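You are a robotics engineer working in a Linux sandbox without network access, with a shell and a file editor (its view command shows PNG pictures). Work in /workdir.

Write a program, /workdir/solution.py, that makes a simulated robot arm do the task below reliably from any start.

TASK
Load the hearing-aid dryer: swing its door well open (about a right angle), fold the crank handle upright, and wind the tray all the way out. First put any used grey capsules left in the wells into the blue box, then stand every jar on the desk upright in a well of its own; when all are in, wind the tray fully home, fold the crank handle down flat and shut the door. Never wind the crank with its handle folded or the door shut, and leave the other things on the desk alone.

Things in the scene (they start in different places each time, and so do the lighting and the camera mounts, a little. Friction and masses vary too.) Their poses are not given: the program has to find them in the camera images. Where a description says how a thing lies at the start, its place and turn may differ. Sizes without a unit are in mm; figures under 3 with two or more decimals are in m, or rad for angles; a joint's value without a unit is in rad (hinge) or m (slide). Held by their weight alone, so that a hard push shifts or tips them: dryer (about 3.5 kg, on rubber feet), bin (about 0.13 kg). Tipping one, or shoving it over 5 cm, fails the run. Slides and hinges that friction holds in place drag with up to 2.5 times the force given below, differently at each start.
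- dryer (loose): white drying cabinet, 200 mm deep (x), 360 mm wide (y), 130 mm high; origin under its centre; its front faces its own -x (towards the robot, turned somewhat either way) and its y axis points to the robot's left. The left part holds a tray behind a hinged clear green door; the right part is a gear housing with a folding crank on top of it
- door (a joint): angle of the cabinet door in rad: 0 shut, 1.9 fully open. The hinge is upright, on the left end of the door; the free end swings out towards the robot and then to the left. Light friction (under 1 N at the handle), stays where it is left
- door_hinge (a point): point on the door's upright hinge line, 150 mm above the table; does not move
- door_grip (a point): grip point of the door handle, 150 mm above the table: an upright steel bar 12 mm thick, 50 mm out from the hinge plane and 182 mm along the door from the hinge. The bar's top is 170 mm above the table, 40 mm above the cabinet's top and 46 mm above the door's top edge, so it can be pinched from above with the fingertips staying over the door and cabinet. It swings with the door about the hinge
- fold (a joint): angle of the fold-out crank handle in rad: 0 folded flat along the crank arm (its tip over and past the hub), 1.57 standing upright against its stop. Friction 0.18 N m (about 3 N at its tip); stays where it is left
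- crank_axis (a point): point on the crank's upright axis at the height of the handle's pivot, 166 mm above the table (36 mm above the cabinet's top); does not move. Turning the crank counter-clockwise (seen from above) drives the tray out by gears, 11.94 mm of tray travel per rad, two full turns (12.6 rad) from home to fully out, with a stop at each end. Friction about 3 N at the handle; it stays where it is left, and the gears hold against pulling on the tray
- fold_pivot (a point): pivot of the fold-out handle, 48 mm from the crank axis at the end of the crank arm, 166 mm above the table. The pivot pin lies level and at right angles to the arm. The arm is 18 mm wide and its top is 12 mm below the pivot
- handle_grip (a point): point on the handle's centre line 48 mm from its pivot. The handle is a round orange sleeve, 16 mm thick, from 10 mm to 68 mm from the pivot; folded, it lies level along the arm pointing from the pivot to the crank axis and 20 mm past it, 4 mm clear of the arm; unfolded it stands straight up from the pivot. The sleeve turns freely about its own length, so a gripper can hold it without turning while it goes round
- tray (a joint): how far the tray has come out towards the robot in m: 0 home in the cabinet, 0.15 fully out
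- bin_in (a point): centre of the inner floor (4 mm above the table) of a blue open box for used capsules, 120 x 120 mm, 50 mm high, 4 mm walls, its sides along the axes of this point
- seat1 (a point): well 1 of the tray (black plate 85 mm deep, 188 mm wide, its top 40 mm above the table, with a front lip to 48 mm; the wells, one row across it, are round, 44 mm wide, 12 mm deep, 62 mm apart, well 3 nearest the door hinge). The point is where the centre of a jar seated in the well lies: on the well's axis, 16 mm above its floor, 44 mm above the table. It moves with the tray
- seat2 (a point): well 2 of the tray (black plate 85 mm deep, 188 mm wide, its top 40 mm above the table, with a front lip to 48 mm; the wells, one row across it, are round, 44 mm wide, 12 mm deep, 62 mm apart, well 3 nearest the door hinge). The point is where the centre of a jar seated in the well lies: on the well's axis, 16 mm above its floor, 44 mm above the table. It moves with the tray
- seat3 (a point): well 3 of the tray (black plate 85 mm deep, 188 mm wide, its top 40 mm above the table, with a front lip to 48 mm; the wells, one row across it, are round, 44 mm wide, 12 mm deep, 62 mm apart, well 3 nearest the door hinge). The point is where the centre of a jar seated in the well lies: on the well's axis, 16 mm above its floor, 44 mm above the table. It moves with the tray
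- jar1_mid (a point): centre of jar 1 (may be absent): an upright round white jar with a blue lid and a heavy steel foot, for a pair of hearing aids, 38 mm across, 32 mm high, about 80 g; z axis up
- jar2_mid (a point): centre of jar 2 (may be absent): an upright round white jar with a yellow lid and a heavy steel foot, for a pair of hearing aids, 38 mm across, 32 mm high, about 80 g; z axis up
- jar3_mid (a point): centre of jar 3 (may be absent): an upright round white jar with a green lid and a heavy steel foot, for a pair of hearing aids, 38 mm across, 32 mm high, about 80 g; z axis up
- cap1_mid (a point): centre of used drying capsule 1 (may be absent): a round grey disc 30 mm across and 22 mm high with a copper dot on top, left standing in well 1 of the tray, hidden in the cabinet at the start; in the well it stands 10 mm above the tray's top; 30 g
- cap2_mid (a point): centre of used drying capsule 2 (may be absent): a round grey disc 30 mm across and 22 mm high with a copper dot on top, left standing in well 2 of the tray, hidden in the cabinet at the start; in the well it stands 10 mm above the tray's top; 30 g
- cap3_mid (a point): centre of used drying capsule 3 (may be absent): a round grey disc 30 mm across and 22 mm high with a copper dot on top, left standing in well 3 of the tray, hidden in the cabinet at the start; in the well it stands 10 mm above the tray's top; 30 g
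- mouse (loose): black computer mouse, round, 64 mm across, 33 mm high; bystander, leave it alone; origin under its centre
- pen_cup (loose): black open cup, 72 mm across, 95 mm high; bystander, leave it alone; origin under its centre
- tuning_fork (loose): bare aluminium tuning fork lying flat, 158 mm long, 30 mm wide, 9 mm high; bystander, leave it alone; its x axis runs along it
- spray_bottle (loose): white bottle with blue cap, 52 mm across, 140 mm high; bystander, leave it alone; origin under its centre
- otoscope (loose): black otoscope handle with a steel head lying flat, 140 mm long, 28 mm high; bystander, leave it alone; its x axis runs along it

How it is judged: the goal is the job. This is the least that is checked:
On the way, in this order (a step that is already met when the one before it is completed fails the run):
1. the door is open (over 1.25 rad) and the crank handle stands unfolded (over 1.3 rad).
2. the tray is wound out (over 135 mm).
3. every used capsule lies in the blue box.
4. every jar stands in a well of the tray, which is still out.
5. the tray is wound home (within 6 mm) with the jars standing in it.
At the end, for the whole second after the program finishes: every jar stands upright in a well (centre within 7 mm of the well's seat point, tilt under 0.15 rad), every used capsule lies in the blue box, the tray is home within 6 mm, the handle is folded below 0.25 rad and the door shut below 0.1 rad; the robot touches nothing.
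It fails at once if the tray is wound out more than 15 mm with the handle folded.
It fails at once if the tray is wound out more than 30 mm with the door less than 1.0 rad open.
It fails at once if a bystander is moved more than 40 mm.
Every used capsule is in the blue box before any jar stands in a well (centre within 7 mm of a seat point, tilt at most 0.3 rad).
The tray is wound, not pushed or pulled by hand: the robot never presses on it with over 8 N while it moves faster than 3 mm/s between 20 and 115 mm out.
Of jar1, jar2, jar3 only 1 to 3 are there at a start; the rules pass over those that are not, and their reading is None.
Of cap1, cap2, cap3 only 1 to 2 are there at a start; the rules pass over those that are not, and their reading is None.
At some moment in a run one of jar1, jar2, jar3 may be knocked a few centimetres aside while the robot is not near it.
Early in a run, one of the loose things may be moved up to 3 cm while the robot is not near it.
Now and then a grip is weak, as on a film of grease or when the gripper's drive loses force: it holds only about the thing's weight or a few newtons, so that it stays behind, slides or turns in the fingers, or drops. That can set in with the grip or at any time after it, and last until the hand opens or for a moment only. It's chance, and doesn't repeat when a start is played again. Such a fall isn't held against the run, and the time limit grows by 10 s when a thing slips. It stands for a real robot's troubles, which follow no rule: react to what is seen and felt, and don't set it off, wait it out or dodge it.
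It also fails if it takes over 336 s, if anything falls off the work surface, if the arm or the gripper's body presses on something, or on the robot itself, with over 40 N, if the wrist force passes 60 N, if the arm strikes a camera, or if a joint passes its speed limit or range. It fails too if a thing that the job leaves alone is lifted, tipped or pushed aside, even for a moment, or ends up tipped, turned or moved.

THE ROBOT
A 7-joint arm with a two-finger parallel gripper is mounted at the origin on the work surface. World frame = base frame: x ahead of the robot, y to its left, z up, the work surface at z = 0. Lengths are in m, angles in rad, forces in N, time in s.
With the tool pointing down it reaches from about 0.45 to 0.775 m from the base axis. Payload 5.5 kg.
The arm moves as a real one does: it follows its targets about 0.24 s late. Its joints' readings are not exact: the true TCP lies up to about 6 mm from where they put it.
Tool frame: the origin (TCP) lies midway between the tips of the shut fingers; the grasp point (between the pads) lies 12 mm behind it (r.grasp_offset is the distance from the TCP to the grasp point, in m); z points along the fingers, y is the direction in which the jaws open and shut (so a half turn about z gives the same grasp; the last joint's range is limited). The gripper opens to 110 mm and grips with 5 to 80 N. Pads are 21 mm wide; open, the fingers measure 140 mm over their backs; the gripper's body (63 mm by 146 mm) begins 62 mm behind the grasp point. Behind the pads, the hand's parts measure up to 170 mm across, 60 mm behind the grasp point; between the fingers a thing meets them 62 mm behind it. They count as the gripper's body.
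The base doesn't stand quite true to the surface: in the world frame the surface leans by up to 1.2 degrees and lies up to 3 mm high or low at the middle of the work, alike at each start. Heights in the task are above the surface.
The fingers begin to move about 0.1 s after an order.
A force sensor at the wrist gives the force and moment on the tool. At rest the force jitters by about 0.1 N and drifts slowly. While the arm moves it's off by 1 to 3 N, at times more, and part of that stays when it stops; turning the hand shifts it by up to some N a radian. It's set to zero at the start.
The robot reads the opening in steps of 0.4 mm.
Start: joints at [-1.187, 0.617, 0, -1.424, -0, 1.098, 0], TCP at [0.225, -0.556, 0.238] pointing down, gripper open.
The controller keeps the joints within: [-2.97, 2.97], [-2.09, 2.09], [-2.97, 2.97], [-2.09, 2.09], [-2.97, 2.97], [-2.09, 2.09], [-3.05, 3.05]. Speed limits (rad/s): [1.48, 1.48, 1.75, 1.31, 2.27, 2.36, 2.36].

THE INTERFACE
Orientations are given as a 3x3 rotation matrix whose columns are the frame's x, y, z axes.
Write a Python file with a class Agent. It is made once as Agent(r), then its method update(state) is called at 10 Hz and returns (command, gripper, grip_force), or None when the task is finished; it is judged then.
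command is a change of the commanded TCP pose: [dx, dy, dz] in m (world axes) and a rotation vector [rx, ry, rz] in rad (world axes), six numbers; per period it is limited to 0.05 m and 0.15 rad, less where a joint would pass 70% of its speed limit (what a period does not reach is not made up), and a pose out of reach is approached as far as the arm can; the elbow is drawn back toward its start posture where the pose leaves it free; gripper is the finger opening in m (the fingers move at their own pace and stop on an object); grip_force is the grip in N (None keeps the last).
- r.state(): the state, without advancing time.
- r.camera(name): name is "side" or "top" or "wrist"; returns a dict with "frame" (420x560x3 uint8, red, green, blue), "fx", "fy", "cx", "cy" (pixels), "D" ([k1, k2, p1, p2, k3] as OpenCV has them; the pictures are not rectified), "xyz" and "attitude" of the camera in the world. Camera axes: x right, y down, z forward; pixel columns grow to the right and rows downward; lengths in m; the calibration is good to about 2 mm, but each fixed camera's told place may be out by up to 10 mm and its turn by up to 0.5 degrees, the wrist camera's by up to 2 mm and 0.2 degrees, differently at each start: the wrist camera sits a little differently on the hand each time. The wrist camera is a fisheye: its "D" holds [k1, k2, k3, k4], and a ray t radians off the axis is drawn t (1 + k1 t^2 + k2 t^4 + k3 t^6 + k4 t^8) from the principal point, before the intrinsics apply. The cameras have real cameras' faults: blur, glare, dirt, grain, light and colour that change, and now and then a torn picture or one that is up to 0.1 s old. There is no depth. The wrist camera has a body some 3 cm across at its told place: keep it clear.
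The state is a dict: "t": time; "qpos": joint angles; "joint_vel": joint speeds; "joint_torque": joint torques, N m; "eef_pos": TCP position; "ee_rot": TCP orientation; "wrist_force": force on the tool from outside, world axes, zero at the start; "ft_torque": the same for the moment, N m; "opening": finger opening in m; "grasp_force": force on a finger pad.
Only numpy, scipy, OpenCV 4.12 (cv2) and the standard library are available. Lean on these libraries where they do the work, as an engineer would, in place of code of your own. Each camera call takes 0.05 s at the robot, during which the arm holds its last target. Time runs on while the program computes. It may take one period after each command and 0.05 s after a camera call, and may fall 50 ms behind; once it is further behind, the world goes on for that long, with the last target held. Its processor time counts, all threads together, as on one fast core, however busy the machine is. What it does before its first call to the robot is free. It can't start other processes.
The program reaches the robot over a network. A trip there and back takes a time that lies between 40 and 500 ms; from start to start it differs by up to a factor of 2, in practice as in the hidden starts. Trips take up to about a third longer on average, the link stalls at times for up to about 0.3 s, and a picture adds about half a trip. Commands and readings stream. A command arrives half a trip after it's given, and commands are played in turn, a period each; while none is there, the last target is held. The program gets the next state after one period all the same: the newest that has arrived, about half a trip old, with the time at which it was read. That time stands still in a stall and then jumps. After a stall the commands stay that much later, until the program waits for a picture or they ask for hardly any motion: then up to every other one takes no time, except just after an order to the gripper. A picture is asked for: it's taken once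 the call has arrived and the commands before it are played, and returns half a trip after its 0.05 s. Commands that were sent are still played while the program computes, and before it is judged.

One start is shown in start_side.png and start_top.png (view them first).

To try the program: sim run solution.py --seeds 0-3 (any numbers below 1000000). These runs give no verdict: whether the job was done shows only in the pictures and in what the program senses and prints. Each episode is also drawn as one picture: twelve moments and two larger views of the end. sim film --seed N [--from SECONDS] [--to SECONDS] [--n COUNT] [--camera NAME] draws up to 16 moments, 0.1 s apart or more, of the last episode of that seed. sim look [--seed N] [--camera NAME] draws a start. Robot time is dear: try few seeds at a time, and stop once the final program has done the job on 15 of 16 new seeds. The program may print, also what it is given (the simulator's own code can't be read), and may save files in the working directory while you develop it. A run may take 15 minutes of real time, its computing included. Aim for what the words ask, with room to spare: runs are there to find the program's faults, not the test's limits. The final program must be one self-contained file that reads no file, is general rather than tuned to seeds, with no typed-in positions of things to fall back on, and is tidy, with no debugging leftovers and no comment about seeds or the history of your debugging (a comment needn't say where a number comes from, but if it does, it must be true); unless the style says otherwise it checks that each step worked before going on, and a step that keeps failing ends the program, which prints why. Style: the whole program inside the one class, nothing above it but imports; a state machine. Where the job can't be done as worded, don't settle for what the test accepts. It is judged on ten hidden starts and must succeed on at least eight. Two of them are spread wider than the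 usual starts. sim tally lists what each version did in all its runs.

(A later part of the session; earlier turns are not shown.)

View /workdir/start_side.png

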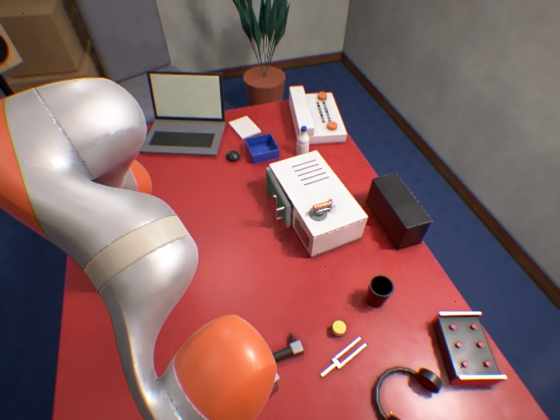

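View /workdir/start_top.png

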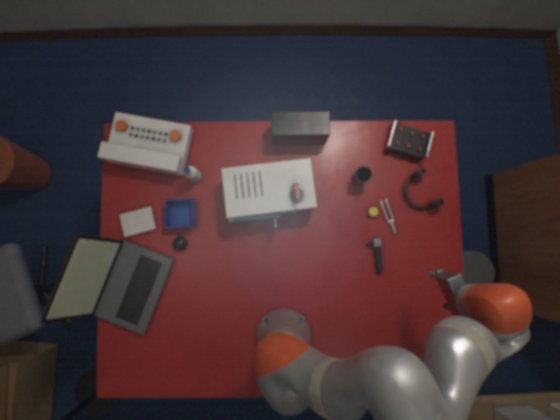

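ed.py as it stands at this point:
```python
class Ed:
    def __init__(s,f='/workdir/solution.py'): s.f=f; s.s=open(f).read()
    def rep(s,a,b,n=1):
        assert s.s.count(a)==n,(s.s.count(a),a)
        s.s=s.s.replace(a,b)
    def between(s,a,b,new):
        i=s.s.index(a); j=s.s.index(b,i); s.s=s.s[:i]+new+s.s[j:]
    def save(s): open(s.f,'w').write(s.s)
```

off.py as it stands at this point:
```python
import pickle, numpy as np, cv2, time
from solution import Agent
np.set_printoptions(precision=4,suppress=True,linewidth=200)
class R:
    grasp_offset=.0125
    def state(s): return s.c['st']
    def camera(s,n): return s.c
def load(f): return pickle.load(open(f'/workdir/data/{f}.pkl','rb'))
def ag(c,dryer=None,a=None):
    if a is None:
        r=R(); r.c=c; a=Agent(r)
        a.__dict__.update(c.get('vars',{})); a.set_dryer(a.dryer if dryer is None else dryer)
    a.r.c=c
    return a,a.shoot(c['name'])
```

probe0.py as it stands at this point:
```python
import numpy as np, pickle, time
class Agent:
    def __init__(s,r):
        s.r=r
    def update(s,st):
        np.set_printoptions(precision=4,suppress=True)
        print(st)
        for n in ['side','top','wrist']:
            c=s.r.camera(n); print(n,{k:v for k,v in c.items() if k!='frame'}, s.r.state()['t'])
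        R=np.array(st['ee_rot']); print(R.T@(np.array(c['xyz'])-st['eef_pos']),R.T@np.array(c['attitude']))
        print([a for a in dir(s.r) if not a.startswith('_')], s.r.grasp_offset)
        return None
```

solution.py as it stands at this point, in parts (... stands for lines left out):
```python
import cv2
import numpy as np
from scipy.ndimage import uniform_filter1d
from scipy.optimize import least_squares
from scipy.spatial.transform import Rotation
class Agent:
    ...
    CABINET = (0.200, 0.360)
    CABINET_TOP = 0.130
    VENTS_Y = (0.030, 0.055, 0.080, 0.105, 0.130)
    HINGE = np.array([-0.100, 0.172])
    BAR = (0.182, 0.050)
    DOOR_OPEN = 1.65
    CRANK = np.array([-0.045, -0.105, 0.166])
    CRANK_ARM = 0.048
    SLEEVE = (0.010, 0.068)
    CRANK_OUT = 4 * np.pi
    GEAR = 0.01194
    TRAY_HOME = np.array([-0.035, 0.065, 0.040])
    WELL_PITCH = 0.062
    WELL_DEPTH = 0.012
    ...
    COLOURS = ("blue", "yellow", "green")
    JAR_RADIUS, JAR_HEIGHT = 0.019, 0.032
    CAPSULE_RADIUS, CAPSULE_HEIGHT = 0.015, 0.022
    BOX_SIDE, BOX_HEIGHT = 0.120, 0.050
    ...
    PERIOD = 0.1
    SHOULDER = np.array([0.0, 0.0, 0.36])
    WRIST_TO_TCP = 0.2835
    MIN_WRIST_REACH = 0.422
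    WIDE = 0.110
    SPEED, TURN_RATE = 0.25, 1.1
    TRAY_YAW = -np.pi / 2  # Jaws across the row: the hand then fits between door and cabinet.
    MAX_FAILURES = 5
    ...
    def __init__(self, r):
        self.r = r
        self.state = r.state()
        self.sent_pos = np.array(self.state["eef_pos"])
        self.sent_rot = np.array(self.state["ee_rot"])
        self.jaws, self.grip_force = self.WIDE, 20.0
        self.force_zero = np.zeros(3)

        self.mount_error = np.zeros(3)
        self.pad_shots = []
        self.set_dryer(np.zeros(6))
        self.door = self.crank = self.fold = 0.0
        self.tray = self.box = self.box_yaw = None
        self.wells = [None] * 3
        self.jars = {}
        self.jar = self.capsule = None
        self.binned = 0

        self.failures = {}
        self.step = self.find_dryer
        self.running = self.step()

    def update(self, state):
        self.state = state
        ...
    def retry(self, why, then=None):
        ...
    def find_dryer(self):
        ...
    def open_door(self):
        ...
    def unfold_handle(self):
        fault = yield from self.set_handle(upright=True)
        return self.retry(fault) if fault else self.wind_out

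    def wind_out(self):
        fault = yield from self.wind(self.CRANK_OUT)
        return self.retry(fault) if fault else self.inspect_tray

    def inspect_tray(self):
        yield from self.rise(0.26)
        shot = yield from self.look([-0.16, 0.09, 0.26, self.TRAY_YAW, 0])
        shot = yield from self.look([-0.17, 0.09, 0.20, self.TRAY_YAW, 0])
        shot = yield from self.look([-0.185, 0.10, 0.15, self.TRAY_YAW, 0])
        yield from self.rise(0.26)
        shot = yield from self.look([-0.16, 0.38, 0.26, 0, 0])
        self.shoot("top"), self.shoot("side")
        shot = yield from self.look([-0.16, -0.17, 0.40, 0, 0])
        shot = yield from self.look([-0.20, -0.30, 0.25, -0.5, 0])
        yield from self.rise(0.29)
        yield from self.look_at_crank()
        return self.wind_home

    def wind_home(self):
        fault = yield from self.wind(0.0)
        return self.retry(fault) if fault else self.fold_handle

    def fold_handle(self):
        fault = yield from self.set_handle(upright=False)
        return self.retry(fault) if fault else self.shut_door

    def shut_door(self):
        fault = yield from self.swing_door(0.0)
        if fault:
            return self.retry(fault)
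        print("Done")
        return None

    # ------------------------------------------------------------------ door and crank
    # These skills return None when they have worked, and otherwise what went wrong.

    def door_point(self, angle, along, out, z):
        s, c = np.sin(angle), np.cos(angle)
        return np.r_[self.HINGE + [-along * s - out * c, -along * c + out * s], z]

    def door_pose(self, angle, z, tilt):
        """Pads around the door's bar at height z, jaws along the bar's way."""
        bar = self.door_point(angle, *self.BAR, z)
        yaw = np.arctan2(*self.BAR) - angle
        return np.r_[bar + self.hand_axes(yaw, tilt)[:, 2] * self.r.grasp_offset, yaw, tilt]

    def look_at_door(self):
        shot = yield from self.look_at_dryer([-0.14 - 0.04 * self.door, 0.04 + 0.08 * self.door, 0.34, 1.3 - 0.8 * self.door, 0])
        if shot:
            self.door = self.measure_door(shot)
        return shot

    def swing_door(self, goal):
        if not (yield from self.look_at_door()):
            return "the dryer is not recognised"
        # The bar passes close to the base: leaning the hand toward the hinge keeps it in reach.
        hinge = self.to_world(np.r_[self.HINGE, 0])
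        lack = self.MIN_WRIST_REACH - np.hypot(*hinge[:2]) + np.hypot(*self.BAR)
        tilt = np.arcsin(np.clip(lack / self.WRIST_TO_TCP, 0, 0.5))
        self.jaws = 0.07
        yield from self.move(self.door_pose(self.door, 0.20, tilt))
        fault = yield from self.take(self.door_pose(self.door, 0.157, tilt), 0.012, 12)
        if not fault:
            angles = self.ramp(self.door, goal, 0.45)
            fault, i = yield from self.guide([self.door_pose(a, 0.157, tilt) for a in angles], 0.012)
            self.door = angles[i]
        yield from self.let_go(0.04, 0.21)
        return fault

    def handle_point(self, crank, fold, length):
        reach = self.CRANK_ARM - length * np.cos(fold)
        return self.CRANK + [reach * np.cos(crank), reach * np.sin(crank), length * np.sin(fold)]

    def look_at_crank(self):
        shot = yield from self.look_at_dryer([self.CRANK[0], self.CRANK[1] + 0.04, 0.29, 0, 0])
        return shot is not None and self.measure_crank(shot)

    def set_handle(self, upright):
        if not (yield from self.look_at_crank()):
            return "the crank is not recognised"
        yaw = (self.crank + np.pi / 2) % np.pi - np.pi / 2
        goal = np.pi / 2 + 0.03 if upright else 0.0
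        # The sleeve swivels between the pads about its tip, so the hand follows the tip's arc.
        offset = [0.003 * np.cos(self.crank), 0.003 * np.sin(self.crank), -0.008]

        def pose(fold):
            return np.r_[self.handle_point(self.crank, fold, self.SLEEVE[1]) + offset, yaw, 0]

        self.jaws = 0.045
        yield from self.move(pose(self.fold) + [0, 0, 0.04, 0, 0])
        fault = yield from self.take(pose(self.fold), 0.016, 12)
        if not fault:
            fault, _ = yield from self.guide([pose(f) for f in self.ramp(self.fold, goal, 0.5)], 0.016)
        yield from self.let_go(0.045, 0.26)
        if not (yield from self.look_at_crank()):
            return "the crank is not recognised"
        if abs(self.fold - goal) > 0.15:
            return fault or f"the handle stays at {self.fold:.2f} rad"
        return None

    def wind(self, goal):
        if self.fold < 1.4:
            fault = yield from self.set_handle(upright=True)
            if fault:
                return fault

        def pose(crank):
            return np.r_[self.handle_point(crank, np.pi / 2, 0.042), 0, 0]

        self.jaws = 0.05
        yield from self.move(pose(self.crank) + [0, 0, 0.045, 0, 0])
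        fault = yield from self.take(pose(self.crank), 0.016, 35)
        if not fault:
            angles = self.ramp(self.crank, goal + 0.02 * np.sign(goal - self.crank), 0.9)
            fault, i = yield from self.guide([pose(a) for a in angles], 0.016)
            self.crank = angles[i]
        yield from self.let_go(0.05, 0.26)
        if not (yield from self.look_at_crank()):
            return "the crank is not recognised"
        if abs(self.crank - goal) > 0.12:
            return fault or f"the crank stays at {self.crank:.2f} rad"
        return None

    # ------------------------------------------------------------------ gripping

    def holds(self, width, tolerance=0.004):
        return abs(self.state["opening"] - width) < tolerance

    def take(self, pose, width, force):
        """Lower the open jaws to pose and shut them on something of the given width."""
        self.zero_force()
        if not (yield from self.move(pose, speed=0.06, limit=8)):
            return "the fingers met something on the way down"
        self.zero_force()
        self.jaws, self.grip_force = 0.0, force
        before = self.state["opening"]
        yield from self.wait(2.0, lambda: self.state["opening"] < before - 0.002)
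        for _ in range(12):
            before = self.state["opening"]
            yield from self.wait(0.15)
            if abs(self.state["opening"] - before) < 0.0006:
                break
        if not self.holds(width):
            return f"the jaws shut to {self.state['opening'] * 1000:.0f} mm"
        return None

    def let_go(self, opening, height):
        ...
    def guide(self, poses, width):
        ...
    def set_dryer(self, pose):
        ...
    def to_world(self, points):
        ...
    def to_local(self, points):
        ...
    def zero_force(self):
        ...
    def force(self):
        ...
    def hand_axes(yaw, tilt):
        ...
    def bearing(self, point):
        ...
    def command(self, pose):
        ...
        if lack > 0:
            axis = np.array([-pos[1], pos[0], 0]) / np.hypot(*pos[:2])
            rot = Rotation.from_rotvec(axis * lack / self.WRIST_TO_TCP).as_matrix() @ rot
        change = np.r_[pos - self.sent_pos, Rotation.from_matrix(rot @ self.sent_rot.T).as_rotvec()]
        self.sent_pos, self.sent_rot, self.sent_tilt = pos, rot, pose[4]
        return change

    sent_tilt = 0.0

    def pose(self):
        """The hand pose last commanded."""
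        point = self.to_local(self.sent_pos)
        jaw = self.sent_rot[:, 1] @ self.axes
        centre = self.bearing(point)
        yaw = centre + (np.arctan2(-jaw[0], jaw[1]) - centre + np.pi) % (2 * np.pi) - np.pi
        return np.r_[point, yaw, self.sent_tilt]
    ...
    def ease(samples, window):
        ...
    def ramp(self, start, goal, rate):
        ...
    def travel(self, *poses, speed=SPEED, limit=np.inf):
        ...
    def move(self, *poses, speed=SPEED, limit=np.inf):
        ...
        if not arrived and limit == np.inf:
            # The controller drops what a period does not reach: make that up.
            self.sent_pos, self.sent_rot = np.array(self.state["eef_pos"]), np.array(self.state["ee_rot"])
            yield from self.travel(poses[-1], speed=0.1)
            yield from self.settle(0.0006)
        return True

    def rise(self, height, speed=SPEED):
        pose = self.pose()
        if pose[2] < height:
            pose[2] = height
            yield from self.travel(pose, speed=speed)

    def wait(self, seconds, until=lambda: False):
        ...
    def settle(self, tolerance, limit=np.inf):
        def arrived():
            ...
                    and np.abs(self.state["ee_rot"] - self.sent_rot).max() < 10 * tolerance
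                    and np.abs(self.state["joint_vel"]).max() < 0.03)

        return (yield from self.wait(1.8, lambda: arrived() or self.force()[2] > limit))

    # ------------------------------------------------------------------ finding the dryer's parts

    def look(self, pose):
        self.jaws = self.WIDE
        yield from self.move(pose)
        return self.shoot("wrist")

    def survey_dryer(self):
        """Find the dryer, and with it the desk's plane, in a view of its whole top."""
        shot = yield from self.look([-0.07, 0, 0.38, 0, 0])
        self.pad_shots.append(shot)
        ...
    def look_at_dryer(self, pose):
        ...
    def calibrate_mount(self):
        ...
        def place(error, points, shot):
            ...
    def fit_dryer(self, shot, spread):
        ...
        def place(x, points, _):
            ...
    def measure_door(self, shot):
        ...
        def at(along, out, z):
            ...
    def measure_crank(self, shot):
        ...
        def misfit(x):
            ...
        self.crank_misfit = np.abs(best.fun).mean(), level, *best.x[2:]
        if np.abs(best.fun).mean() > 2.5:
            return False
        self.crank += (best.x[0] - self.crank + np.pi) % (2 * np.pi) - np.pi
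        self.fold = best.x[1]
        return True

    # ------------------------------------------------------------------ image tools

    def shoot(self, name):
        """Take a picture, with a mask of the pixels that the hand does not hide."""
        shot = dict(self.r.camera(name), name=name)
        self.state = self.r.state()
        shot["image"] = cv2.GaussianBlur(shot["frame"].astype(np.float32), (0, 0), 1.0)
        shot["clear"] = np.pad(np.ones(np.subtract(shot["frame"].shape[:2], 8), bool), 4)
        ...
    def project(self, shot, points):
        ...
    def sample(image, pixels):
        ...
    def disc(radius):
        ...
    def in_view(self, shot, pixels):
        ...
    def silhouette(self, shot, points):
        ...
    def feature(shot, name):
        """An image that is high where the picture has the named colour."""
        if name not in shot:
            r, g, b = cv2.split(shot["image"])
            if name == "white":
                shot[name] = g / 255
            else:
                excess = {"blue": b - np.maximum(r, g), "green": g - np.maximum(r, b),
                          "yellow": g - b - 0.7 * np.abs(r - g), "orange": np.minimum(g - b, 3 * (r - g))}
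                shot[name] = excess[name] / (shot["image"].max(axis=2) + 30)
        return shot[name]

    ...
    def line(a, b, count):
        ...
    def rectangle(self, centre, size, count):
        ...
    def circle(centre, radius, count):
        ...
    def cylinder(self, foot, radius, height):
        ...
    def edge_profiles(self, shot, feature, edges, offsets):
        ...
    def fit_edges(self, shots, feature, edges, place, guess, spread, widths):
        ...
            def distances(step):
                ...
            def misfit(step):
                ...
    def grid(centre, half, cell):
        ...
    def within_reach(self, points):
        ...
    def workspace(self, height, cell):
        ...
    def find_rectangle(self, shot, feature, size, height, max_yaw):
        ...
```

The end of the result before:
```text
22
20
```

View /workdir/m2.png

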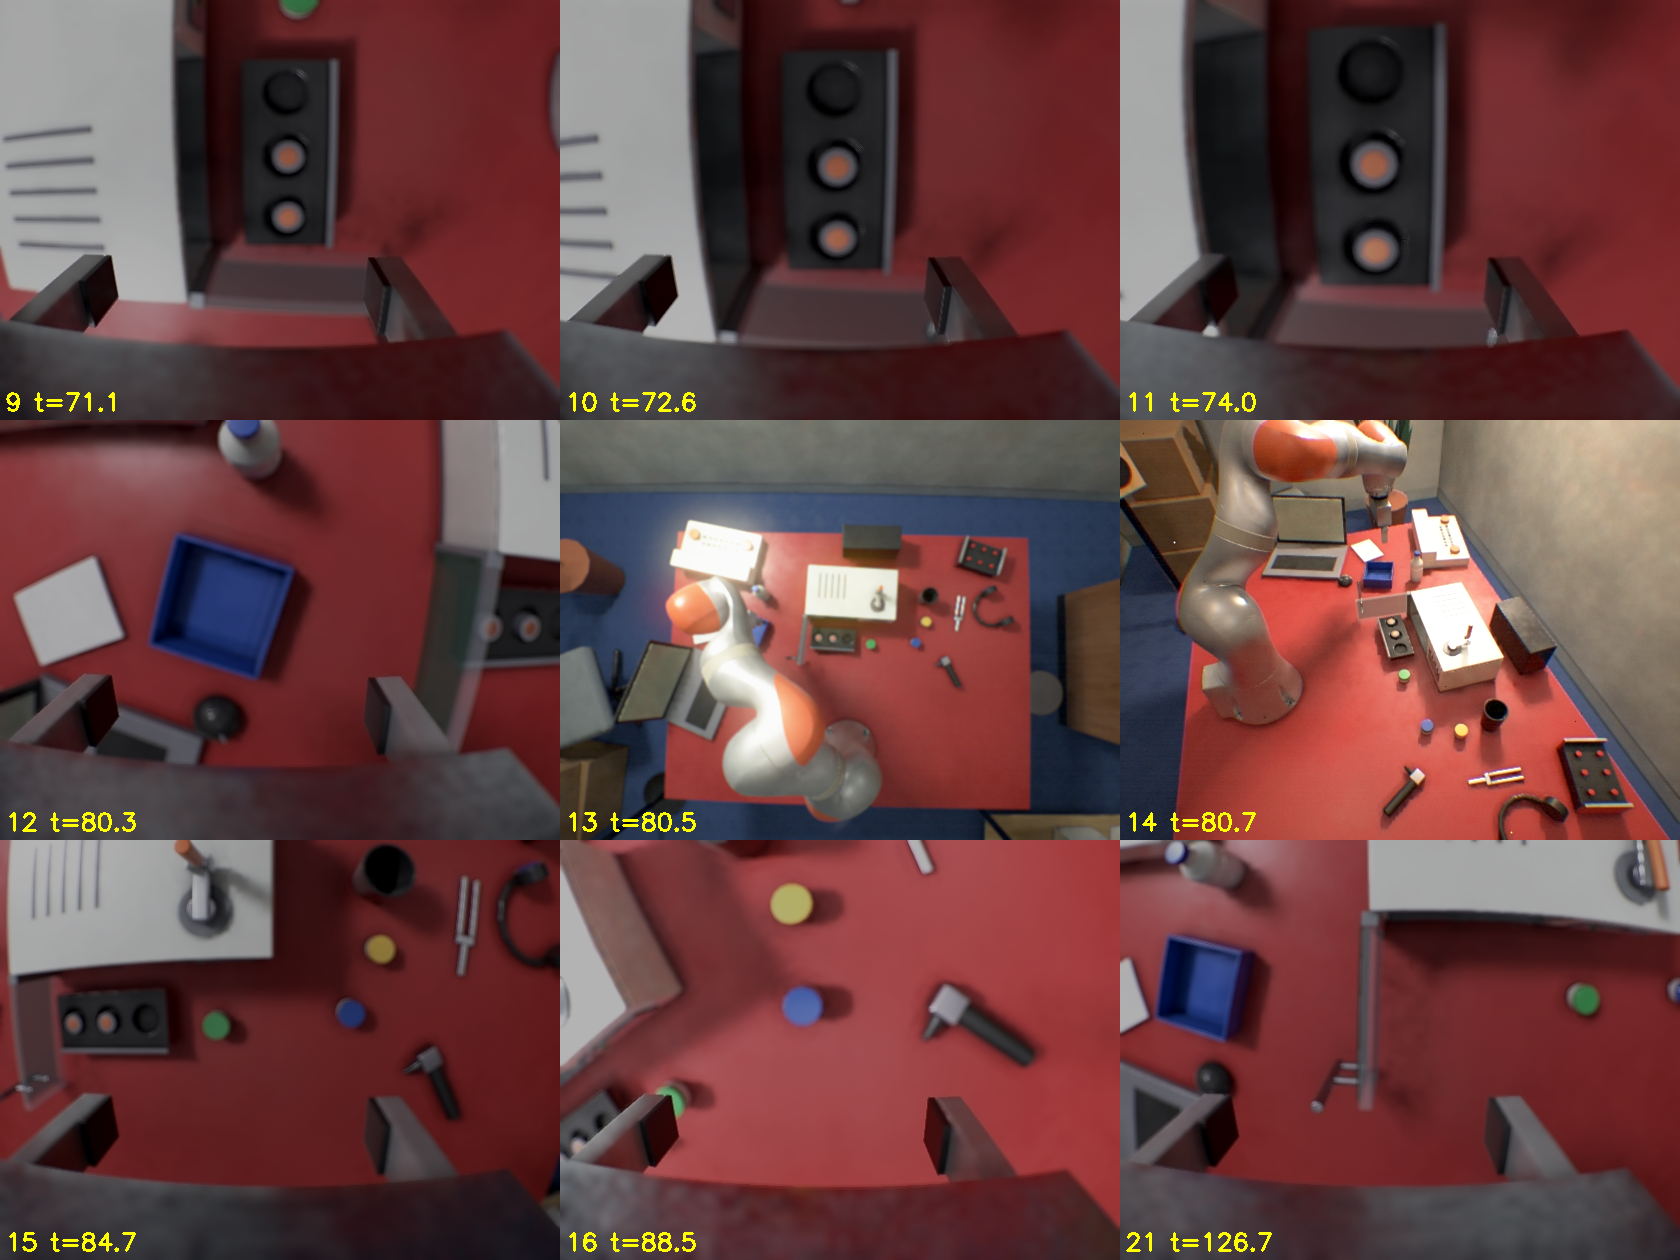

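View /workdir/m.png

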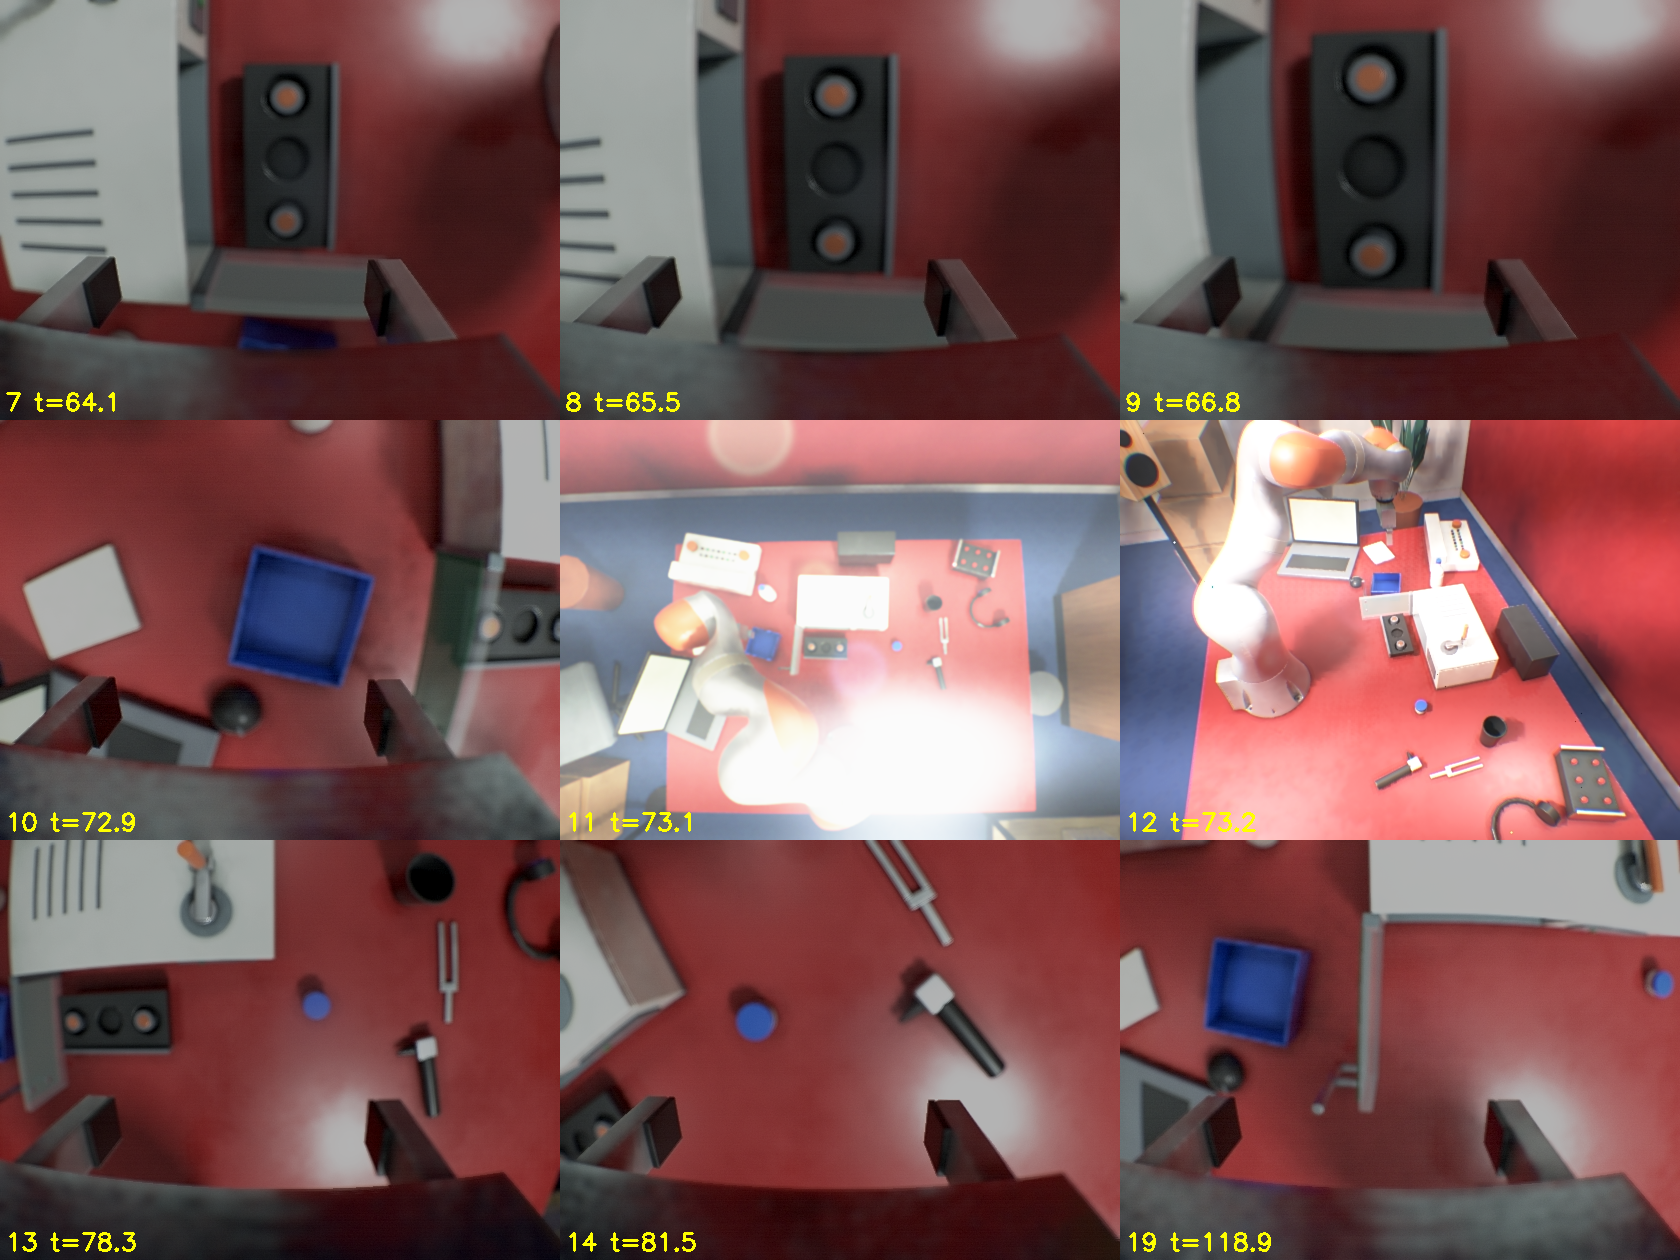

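```bash
cd /workdir; python3 - <<'E'
from ed import Ed
e=Ed()
e.rep("self.look_at_dryer([-0.14 - 0.04 * self.door, 0.04 + 0.08 * self.door, 0.34, 1.3 - 0.8 * self.door, 0])","self.look_at_dryer([-0.105, 0.09, 0.38, np.pi / 2, 0])")
e.rep('''        goal = np.pi / 2 + 0.03 if upright else 0.0
''','''        goal, beyond = (np.pi / 2, 0.09) if upright else (0.0, -0.02)
''')
e.rep('''            fault, _ = yield from self.guide([pose(f) for f in self.ramp(self.fold, goal, 0.5)], 0.016)
''','''            angles = self.ramp(self.fold, goal + beyond, 0.5)
            fault, _ = yield from self.guide([pose(a) for a in angles], 0.016)
''')
e.between("        def pose(crank):","            self.crank = angles[i]",'''        def pose(crank, fold):
            return np.r_[self.handle_point(crank, fold, 0.055) - [0, 0, self.r.grasp_offset], 0, 0]

        self.jaws = 0.05
        yield from self.move(pose(self.crank, self.fold) + [0, 0, 0.045, 0, 0])
        fault = yield from self.take(pose(self.crank, self.fold), 0.016, 35)
        if not fault:
            angles = self.ramp(self.crank, goal + 0.035 * np.sign(goal - self.crank), 0.9)
            folds = np.minimum(self.fold + 0.03 * np.arange(len(angles)), np.pi / 2)
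            fault, i = yield from self.guide(list(map(pose, angles, folds)), 0.016)
''')
e.rep('''    sent_tilt = 0.0

''','')
e.rep('''        self.jaws, self.grip_force = self.WIDE, 20.0
''','''        self.sent_tilt = 0.0
        self.jaws, self.grip_force = self.WIDE, 20.0
''')
e.between("        self.tray = self.box =","        self.failures = {}",'''        self.tray = None      # Centre of the tray's top.
        self.box = None       # (x, y, yaw) of the blue box.
        self.box_pose = None  # Hand pose for letting go over the box's middle.
        self.capsules = []    # Tops of the capsules in the wells.
        self.unboxed = 0      # Capsules that have left the wells and are not yet known to be boxed.
        self.boxed = 0
        self.jars = None      # Colour -> lid, for the jars not yet in a well.
        self.jar = None       # Colour of the jar being handled.
        self.seated = {}      # Colour -> well.

''')
e.between("    def inspect_tray(self):","    def wind_home(self):",'''    def inspect_tray(self):
        """See what is in the wells, and choose the next job."""
        yield from self.rise(0.16)
        out = self.TRAY_HOME - [self.GEAR * self.crank, 0, 0]
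        view = np.array([out[0], out[1] + 0.035, 0.16, self.TRAY_YAW, 0])
        shot = yield from self.look(self.level_with(view), view)
        self.tray = out
        if not self.fit_tray(shot, 0.003):
            return self.retry("the tray is not seen where the crank should have brought it")
        if self.jars is None:
            tops = (self.find_capsule_in_well(shot, well) for well in range(3))
            self.capsules = [top for top in tops if top is not None]
            if self.capsules:
                return self.pick_capsule
            return self.find_stray_capsule if self.unboxed else self.find_jars
        for colour, well in list(self.seated.items()):
            seat = self.well(well) + [0, 0, self.JAR_HEIGHT - self.WELL_DEPTH]
            lid = self.find_lid(shot, colour, seat, 0.02)
            if lid is None or np.linalg.norm(lid - seat) > 0.006:
                del self.seated[colour]
                self.jars[colour] = seat
                return self.retry(f"the {colour} jar is not seated", self.pick_jar)
        return self.pick_jar if self.jars else self.find_jars

    def find_box(self):
        """Find the blue box in a fixed camera, then look at it from above."""
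        camera = ("top", "side")[self.failures.get("find_box", 0) % 2]
        size = (self.BOX_SIDE, self.BOX_SIDE)
        self.box = self.find_rectangle(self.shoot(camera), "blue", size, self.BOX_HEIGHT, 0.8)
        shot = yield from self.look_at_box()
        self.box = self.find_rectangle(shot, "blue", size, self.BOX_HEIGHT, 0.8)
        rim = self.turned(self.rectangle((0, 0, self.BOX_HEIGHT), np.subtract(size, 0.008), 8), *self.box)
        if np.median(self.sample(self.feature(shot, "blue"), self.project(shot, rim))) < 0.05:
            yield from self.look_at_crank()
            return self.retry("the blue box is not found")
        # Low over the box's floor where there is room for the hand, otherwise above all bystanders.
        self.box_pose, crowding = self.choose_grasp(shot, np.r_[self.box[:2], 0.03], 0.045, 0.03)
        if crowding > 0:
            self.box_pose[2:4] = 0.078, self.TRAY_YAW
        return self.inspect_tray

    def pick_capsule(self):
        pose = np.r_[self.capsules[0][:2], self.tray[2] + 0.003, self.TRAY_YAW, 0]
        self.jaws = 0.042
        yield from self.move(pose + [0, 0, 0.06, 0, 0], pose + [0, 0, 0.015, 0, 0], speed=0.15)
        fault = yield from self.take(pose, 2 * self.CAPSULE_RADIUS, 15, speed=0.02)
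        if fault:
            yield from self.let_go(0.042, 0.10)
            return self.retry(fault, self.inspect_tray)
        self.unboxed += 1
        return self.box_capsule

    def box_capsule(self):
        width = self.state["opening"]
        spot = self.box_pose + np.r_[self.turned([0, 0.018 * (-1) ** self.boxed, 0], 0, 0, self.box[2]), 0, 0]
        yield from self.rise(0.08, speed=0.1)
        over = [np.r_[pose[:2], 0.20, pose[3:]] for pose in (self.pose(), spot)]
        yield from self.move(*over, np.r_[spot[:2], 0.10, spot[3:]], spot, speed=0.2)
        held = self.holds(width, 0.01)
        yield from self.let_go(0.045, 0.10)
        shot = yield from self.look_at_box()
        self.boxed += 1
        self.unboxed -= 1
        return self.inspect_tray

    def find_stray_capsule(self):
        yield from self.wait(0.1)

    def find_jars(self):
        """Search the desk for the jars that are not in a well."""
        expected = set(self.jars or ())
        yield from self.rise(0.26)
        shot = yield from self.look([-0.16, -0.17, 0.40, 0, 0])
        self.jars = {}
        for colour in self.COLOURS:
            if colour not in self.seated:
                lid = self.find_lid(shot, colour, [-0.16, -0.17, self.JAR_HEIGHT], 0.45)
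                if lid is not None:
                    self.jars[colour] = lid
        return self.pick_jar if self.jars else self.wind_home

    def pick_jar(self):
        self.jar = min(self.jars, key=lambda colour: np.linalg.norm(self.jars[colour] - self.tray))
        lid = self.jars[self.jar]
        yield from self.rise(0.19)
        shot = yield from self.look([lid[0], lid[1] + 0.055, 0.26, self.TRAY_YAW, 0])
        lid = self.find_lid(shot, self.jar, lid, 0.12)
        if lid is None:
            return self.retry(f"the {self.jar} jar is not where it was", self.find_jars)
        pose, _ = self.choose_grasp(shot, lid - [0, 0, 0.014], 0.056, 0.012)
        shot = yield from self.look(np.r_[pose[:2], 0.17, pose[3:]], pose + [0, 0, 0.06, 0, 0], opening=0.056)
        lid = self.find_lid(shot, self.jar, lid, 0.012)
        if lid is None:
            return self.retry(f"the {self.jar} jar has moved")
        self.jars[self.jar], pose[:2] = lid, lid[:2]
        fault = yield from self.take(pose, 2 * self.JAR_RADIUS, 15)
        if fault:
            yield from self.let_go(0.056, 0.125)
            return self.retry(fault)
        return self.place_jar

    def place_jar(self):
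        well = max(set(range(3)) - set(self.seated.values()))
        yield from self.rise(0.07, speed=0.1)
        lifted = np.r_[self.pose()[:2], 0.125, self.pose()[3:]]
        lane = np.r_[min(lifted[0], self.tray[0]), lifted[1:]]
        over = np.r_[self.well(well)[:2], 0.125, self.TRAY_YAW, lifted[4]]
        yield from self.move(lifted, lane, over, over - [0, 0, 0.04, 0, 0], speed=0.2)
        shot = self.shoot("wrist")
        tcp = self.pose()[:3]
        lid = self.find_lid(shot, self.jar, tcp + [0, 0, 0.014], 0.015, height_spread=0.005)
        if lid is None or not self.holds(2 * self.JAR_RADIUS):
            return self.retry(f"the {self.jar} jar slipped from the fingers", self.find_jars)
        self.fit_tray(shot, 0.001)
        on_rim = np.r_[self.well(well) + [0, 0, self.JAR_HEIGHT] + tcp - lid, over[3:]]
        yield from self.move(on_rim + [0, 0, 0.005, 0, 0], speed=0.06)
        self.zero_force()
        entered = yield from self.move(on_rim - [0, 0, 0.004, 0, 0], speed=0.01, limit=3)
        if entered:
            yield from self.move(on_rim - [0, 0, self.WELL_DEPTH - 0.001, 0, 0], speed=0.015, limit=3)
        yield from self.let_go(0.047, 0.10)
        self.seated[self.jar] = well
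        del self.jars[self.jar]
        return self.inspect_tray

''')
e.rep('''else self.inspect_tray

    def inspect_tray''','''else self.find_box

    def inspect_tray''')
e.rep('''    def wind_home(self):
''','''    def wind_home(self):
        yield from self.rise(0.29)
        if not (yield from self.look_at_crank()):
            return self.retry("the crank is not recognised")
''')
e.rep("def take(self, pose, width, force):","def take(self, pose, width, force, speed=0.06):")
e.rep("self.move(pose, speed=0.06, limit=8)","self.move(pose, speed=speed, limit=8)")
e.rep('''    def look(self, pose):
        self.jaws = self.WIDE
        yield from self.move(pose)
''','''    def look(self, *poses, opening=WIDE):
        self.jaws = opening
        yield from self.move(*poses)
''')
e.rep('''    def rise(self''','''    def level_with(self, pose):
        """The given pose at the hand's present height."""
        return np.r_[pose[:2], self.pose()[2], pose[3:]]

    def rise(self''')
e.rep('''    # ------------------------------------------------------------------ image tools
''','''    def well(self, index):
        return self.tray + [0, (index - 1) * self.WELL_PITCH, 0]

    def fit_tray(self, shot, spread):
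        outline = self.rectangle((-0.003, 0, 0), (0.091, 0.188), 20)
        outline[:20, :, 2] += 0.008  # The front lip.
        tray, quality = self.fit_edges([shot], "tray", outline, lambda x, points, _: points + x,
                                       self.tray, [spread] * 3, (8, 4))
        if quality > 0.5:
            self.tray = tray
        return quality > 0.5

    # ------------------------------------------------------------------ finding the loose things

    def look_at_box(self):
        view = [self.box[0], self.box[1] + 0.055, 0.27, self.TRAY_YAW, 0]
        return (yield from self.look(view))

    def find_spots(self, shot, feature, centre, reach, radius):
        """Spots of about the given radius within reach of centre: (strength, point), best first."""
        cell = radius / 8
        points = self.grid(centre, reach + 3 * radius, cell)
        pixels = self.project(shot, points)
        plan = self.sample(self.feature(shot, feature), pixels)
        narrow = cv2.morphologyEx(plan, cv2.MORPH_TOPHAT, self.disc(13))
        strength = cv2.GaussianBlur(cv2.erode(narrow, self.disc(4)), (0, 0), 2.5)
        peaks = ((strength == cv2.dilate(strength, self.disc(8))) & (strength > 0.01)
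                 & (self.sample(shot["clear"], pixels) > 0.5) & self.within_reach(points)
                 & (np.linalg.norm(points - centre, axis=2) < reach))
        return sorted(zip(strength[peaks], points[peaks]), key=lambda spot: -spot[0])

    def fit_disc(self, shot, feature, centre, radius, height_spread=1e-4):
        return self.fit_edges([shot], feature, self.circle((0, 0, 0), radius, 48),
                              lambda x, points, _: points + x, centre,
                              [0.005, 0.005, height_spread], (10, 5, 3))

    def find_lid(self, shot, colour, centre, reach, height_spread=1e-4):
        """Centre of the top of the lid of the given colour within reach of centre, or None."""
        for strength, spot in self.find_spots(shot, colour, centre, reach, self.JAR_RADIUS)[:3]:
            if strength > 0.05:
                lid, quality = self.fit_disc(shot, colour, spot, self.JAR_RADIUS, height_spread)
                if quality > 0.4:
                    return lid
        return None

    def find_capsule_in_well(self, shot, well):
        top = self.well(well) + [0, 0, self.CAPSULE_HEIGHT - self.WELL_DEPTH]
        for strength, spot in self.find_spots(shot, "copper", top, 0.012, 0.009)[:1]:
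            if strength > 0.04:
                return self.fit_disc(shot, "copper", spot, 0.009)[0]
        return None

    @staticmethod
    def turned(points, x, y, yaw):
        return np.asarray(points) @ Rotation.from_euler("z", yaw).as_matrix().T + [x, y, 0]

    @staticmethod
    def block(low, high, cell=0.008):
        """Points that fill a box."""
        steps = [np.linspace(a, b, int(np.ceil((b - a) / cell)) + 1) for a, b in zip(low, high)]
        return np.stack(np.meshgrid(*steps), -1).reshape(-1, 3)

    def obstacles(self):
        """The dryer's parts as (x, y, yaw) of the middle, half length, half width and height."""
        return [(0, 0, 0, *np.divide(self.CABINET, 2), self.CABINET_TOP),
                (*self.CRANK[:2], 0, 0.03, 0.03, 0.16),
                (*self.handle_point(self.crank, self.fold, 0)[:2], 0, 0.012, 0.012, 0.235),
                (*self.door_point(self.door, 0.102, 0.009, 0)[:2], -self.door, 0.007, 0.102, 0.124),
                (*self.door_point(self.door, 0.182, 0.035, 0)[:2], -self.door, 0.021, 0.006, 0.17),
                (*self.tray[:2], 0, 0.048, 0.094, 0.034)]

    def choose_grasp(self, shot, tcp, opening, margin):
        """The hand pose at tcp that keeps best clear of everything, and how crowded it still is."""
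        r, g, _ = cv2.split(shot["image"])
        redness = (r - g) / (r + g + 20)
        foreign = redness < 0.4 * np.percentile(redness[shot["clear"]], 70)
        low_things = (self.cylinder(np.r_[tcp[:2], 0], 0.024, tcp[2] + 0.018),
                      self.turned(self.block((-0.067, -0.067, 0), (0.067, 0.067, 0.054), 1), *self.box),
                      self.tray + self.block((-0.054, -0.1, -0.03), (0.048, 0.1, 0.02), 1))
        for points in low_things:
            foreign &= ~self.silhouette(shot, points)
        foreign &= shot["clear"]
        # Glare is foreign too, but neither dark nor sharp. Only broad things can be tall.
        dark = foreign & (r < 0.7 * np.median(r[shot["clear"]]))
        sharp = foreign & (cv2.morphologyEx(redness, cv2.MORPH_GRADIENT, self.disc(5)) > 0.12)
        broad, broad_dark = (cv2.morphologyEx(mask.astype(np.uint8), cv2.MORPH_OPEN, self.disc(22))
                             for mask in (foreign, dark))
        tall_map = (broad + 100.0 * broad_dark).astype(np.float32)
        low_map = 50 * (dark | sharp).astype(np.float32)

        body = self.block((-0.032 - margin, -0.073 - margin, -0.072), (0.032 + margin, 0.073 + margin, -0.072))
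        finger = self.block((-0.016, opening / 2, -0.012), (0.016, opening / 2 + 0.022, 0), 0.004)
        fingers = np.vstack([finger, finger * [1, -1, 1]])
        camera = (shot["xyz"] - shot["tcp"]) @ shot["hand"] + self.block([-0.028] * 3, [0.028] * 3, 0.02)

        def crowding(yaw):
            parts = [tcp + part @ self.hand_axes(yaw, 0).T for part in (body, fingers, camera)]
            cost = sum(self.sample(chart, self.project(shot, part[None])).mean()
                       for chart, part in zip((tall_map, low_map), parts))
            for x, y, turn, *size in self.obstacles():
                inside = size - np.abs(self.turned(np.vstack(parts) - [x, y, 0], 0, 0, -turn))
                cost += (max(0, inside.min(axis=1).max()) / 0.004) ** 2
            return cost

        yaws = self.TRAY_YAW + np.arange(-16, 36) * np.pi / 24
        yaw = min(yaws[np.abs(yaws - self.bearing(tcp)) < 2.7],
                  key=lambda yaw: crowding(yaw) + 0.02 * abs(yaw - self.TRAY_YAW))
        self.dbg = tall_map, low_map, [tcp + part @ self.hand_axes(yaw, 0).T for part in (body, fingers)]
        return np.r_[tcp, yaw, 0], crowding(yaw)

    # ------------------------------------------------------------------ image tools
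''')
e.between('''            if name == "white":''','''        return shot[name]''','''            light = np.maximum(np.maximum(r, g), b) + 30
            shot[name] = {
                "white": lambda: g / 255,
                "tray": lambda: (0.7 * g - r) / 255,
                "blue": lambda: (b - np.maximum(r, g)) / light,
                "green": lambda: (g - np.maximum(r, b)) / light,
                "yellow": lambda: (g - b - 0.7 * np.abs(r - g)) / light,
                "orange": lambda: np.minimum(g - b, 3 * (r - g)) / light,
                "copper": lambda: (r - b) / light,
            }[name]()
''')
e.save()
e=Ed('harness.txt')
e.rep("    def update(s,st):",'''    def find_spots(s,shot,feature,*a):
        o=super().find_spots(shot,feature,*a); s._p('spots',feature,[(round(float(k),2),p.round(3).tolist()) for k,p in o[:3]]); return o
    def choose_grasp(s,*a,**k):
        o=super().choose_grasp(*a,**k); s._p('grasp',o); return o
    def move(s,*a,**k):
        n=len(s._log); o=yield from super().move(*a,**k)
        if k.get('limit',99)<5 or not o: s._p('guarded',o,s.pose()[:3],s.force().round(1),'peak',max([0]+[round(np.linalg.norm(l[0]['wrist_force']-s.force_zero),1) for l in s._log[n:]]))
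        return o
    def update(s,st):''')
e.rep("'capsule','wells','binned'","'capsules','seated','boxed','unboxed','box_pose'")
e.save()
E
cat > t5.py <<'E'
from off import *
out=[]
for f,o in (('s3',9),('s11',7)):
    sh,_=load(f)
    for i in range(o,o+3):
        a,s=ag(sh[i]); a.tray=a.TRAY_HOME-[.15,0,0]; print(a.fit_tray(s,.003),a.tray,[a.find_capsule_in_well(s,w) for w in range(3)])
    P=a.grid(a.tray,.11,.0004); im=a.sample(s['frame'],a.project(s,P))[...,::-1]*3; im=np.clip(im,0,255).astype('u1').copy()
    for w in range(3):
        for p in a.circle(a.well(w),.022,24)[:,0]: cv2.circle(im,tuple(int(round(v)) for v in ((p-P[0,0])/.0004)[1::-1]),1,(0,255,0),-1)
    out.append(cv2.resize(im[70:480],(560,420)))
    for i in (o+4,o+5,o+3):
        s=ag(sh[i],a=a)[1]; a.box=a.find_rectangle(s,'blue',(.12,.12),.05,.8); print(np.array(a.box))
    def show(s):
        im=s['frame'][...,::-1].copy(); im[a.dbg[0]>0,1]=150; im[a.dbg[0]>1,1]=255; im[a.dbg[1]>0,0]=255
        for p in a.project(s,np.vstack(a.dbg[2])): cv2.circle(im,(int(p[0]),int(p[1])),0,(0,255,255))
        out.append(im)
    t=time.process_time();print(a.choose_grasp(s,np.r_[a.box[:2],.03],.045,.03),time.process_time()-t); show(s)
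    s=ag(sh[o+6],a=a)[1]
    for c in a.COLOURS:
        t=time.process_time();print(c,[(round(k,2),p) for k,p in a.find_spots(s,c,[-.16,-.17,.032],.45,.019)[:3]],a.find_lid(s,c,[-.16,-.17,.032],.45),time.process_time()-t)
    s=ag(sh[o+7],a=a)[1]; l=a.find_lid(s,'blue',[-.16,-.17,.032],.45); print(l,a.choose_grasp(s,l-[0,0,.014],.056,.012)); show(s)
cv2.imwrite('m.png',np.vstack([np.hstack(out[:3]),np.hstack(out[3:])]))
E
python3 t5.py
```

View /workdir/m.png

```text
True [-0.1838  0.0663  0.0372] [None, array([-0.1867,  0.0671,  0.0472]), array([-0.1867,  0.1278,  0.0472])]
True [-0.1838  0.0663  0.038 ] [None, array([-0.1866,  0.0674,  0.048 ]), array([-0.1869,  0.1272,  0.048 ])]
True [-0.1837  0.0669  0.038 ] [None, array([-0.1868,  0.0672,  0.048 ]), array([-0.1877,  0.1273,  0.048 ])]
[-0.1699  0.4091 -0.32  ]
[-0.1714  0.4044 -0.32  ]
[-0.1661  0.4213 -0.28  ]
(array([-0.1661,  0.4213,  0.03  , -1.5708,  0.    ]), np.float32(0.0)) 0.08810949299999993
blue [(np.float32(0.68), array([-0.1814, -0.2911,  0.032 ])), (np.float32(0.4), array([-0.2526, -0.4194,  0.032 ])), (np.float32(0.37), array([-0.2146,  0.1055,  0.032 ]))] [-0.18   -0.2888  0.032 ] 0.20897652999999994
yellow [(np.float32(0.48), array([-0.0888, -0.3291,  0.032 ])), (np.float32(0.33), array([-0.198 , -0.0988,  0.032 ])), (np.float32(0.22), array([-0.2526, -0.4194,  0.032 ]))] [-0.0873 -0.3257  0.032 ] 0.21285283899999974
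green [(np.float32(0.56), array([-0.198 , -0.0988,  0.032 ])), (np.float32(0.36), array([-0.2526, -0.4194,  0.032 ])), (np.float32(0.29), array([-0.0888, -0.3291,  0.032 ]))] [-0.1982 -0.099   0.032 ] 0.20671982200000016
[-0.1796 -0.2905  0.032 ] (array([-0.1796, -0.2905,  0.018 , -1.5708,  0.    ]), np.float32(0.0))
True [-0.185   0.0687  0.0401] [array([-0.1849,  0.0087,  0.0501]), None, array([-0.1841,  0.1304,  0.0501])]
True [-0.185   0.0688  0.039 ] [array([-0.1846,  0.0089,  0.049 ]), None, array([-0.1838,  0.131 ,  0.049 ])]
True [-0.1849  0.069   0.0388] [array([-0.1838,  0.0092,  0.0488]), None, array([-0.1837,  0.1314,  0.0488])]
[-0.1931  0.3414 -0.24  ]
[-0.1788  0.3516 -0.2   ]
[-0.1773  0.3427 -0.24  ]
(array([-0.1773,  0.3427,  0.03  , -1.5708,  0.    ]), np.float32(0.0)) 0.07227346400000023
blue [(np.float32(0.55), array([-0.1671, -0.2389,  0.032 ])), (np.float32(0.38), array([-0.1648, -0.0038,  0.032 ])), (np.float32(0.38), array([-0.2146, -0.0061,  0.032 ]))] [-0.1671 -0.239   0.032 ] 0.20959508699999985
yellow [(np.float32(0.19), array([-0.2336, -0.4123,  0.032 ])), (np.float32(0.08), array([ 0.0134, -0.4004,  0.032 ])), (np.float32(0.08), array([-0.1339, -0.4407,  0.032 ]))] [-0.2303 -0.4114  0.032 ] 0.16726272500000006
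green [(np.float32(0.31), array([-0.2313, -0.4099,  0.032 ])), (np.float32(0.25), array([-0.217 , -0.0038,  0.032 ])), (np.float32(0.24), array([-0.1648, -0.0038,  0.032 ]))] [-0.2305 -0.4107  0.032 ] 0.19014522999999972
[-0.1684 -0.242   0.032 ] (array([-0.1684, -0.242 ,  0.018 , -1.9635,  0.    ]), np.float32(0.0))
```

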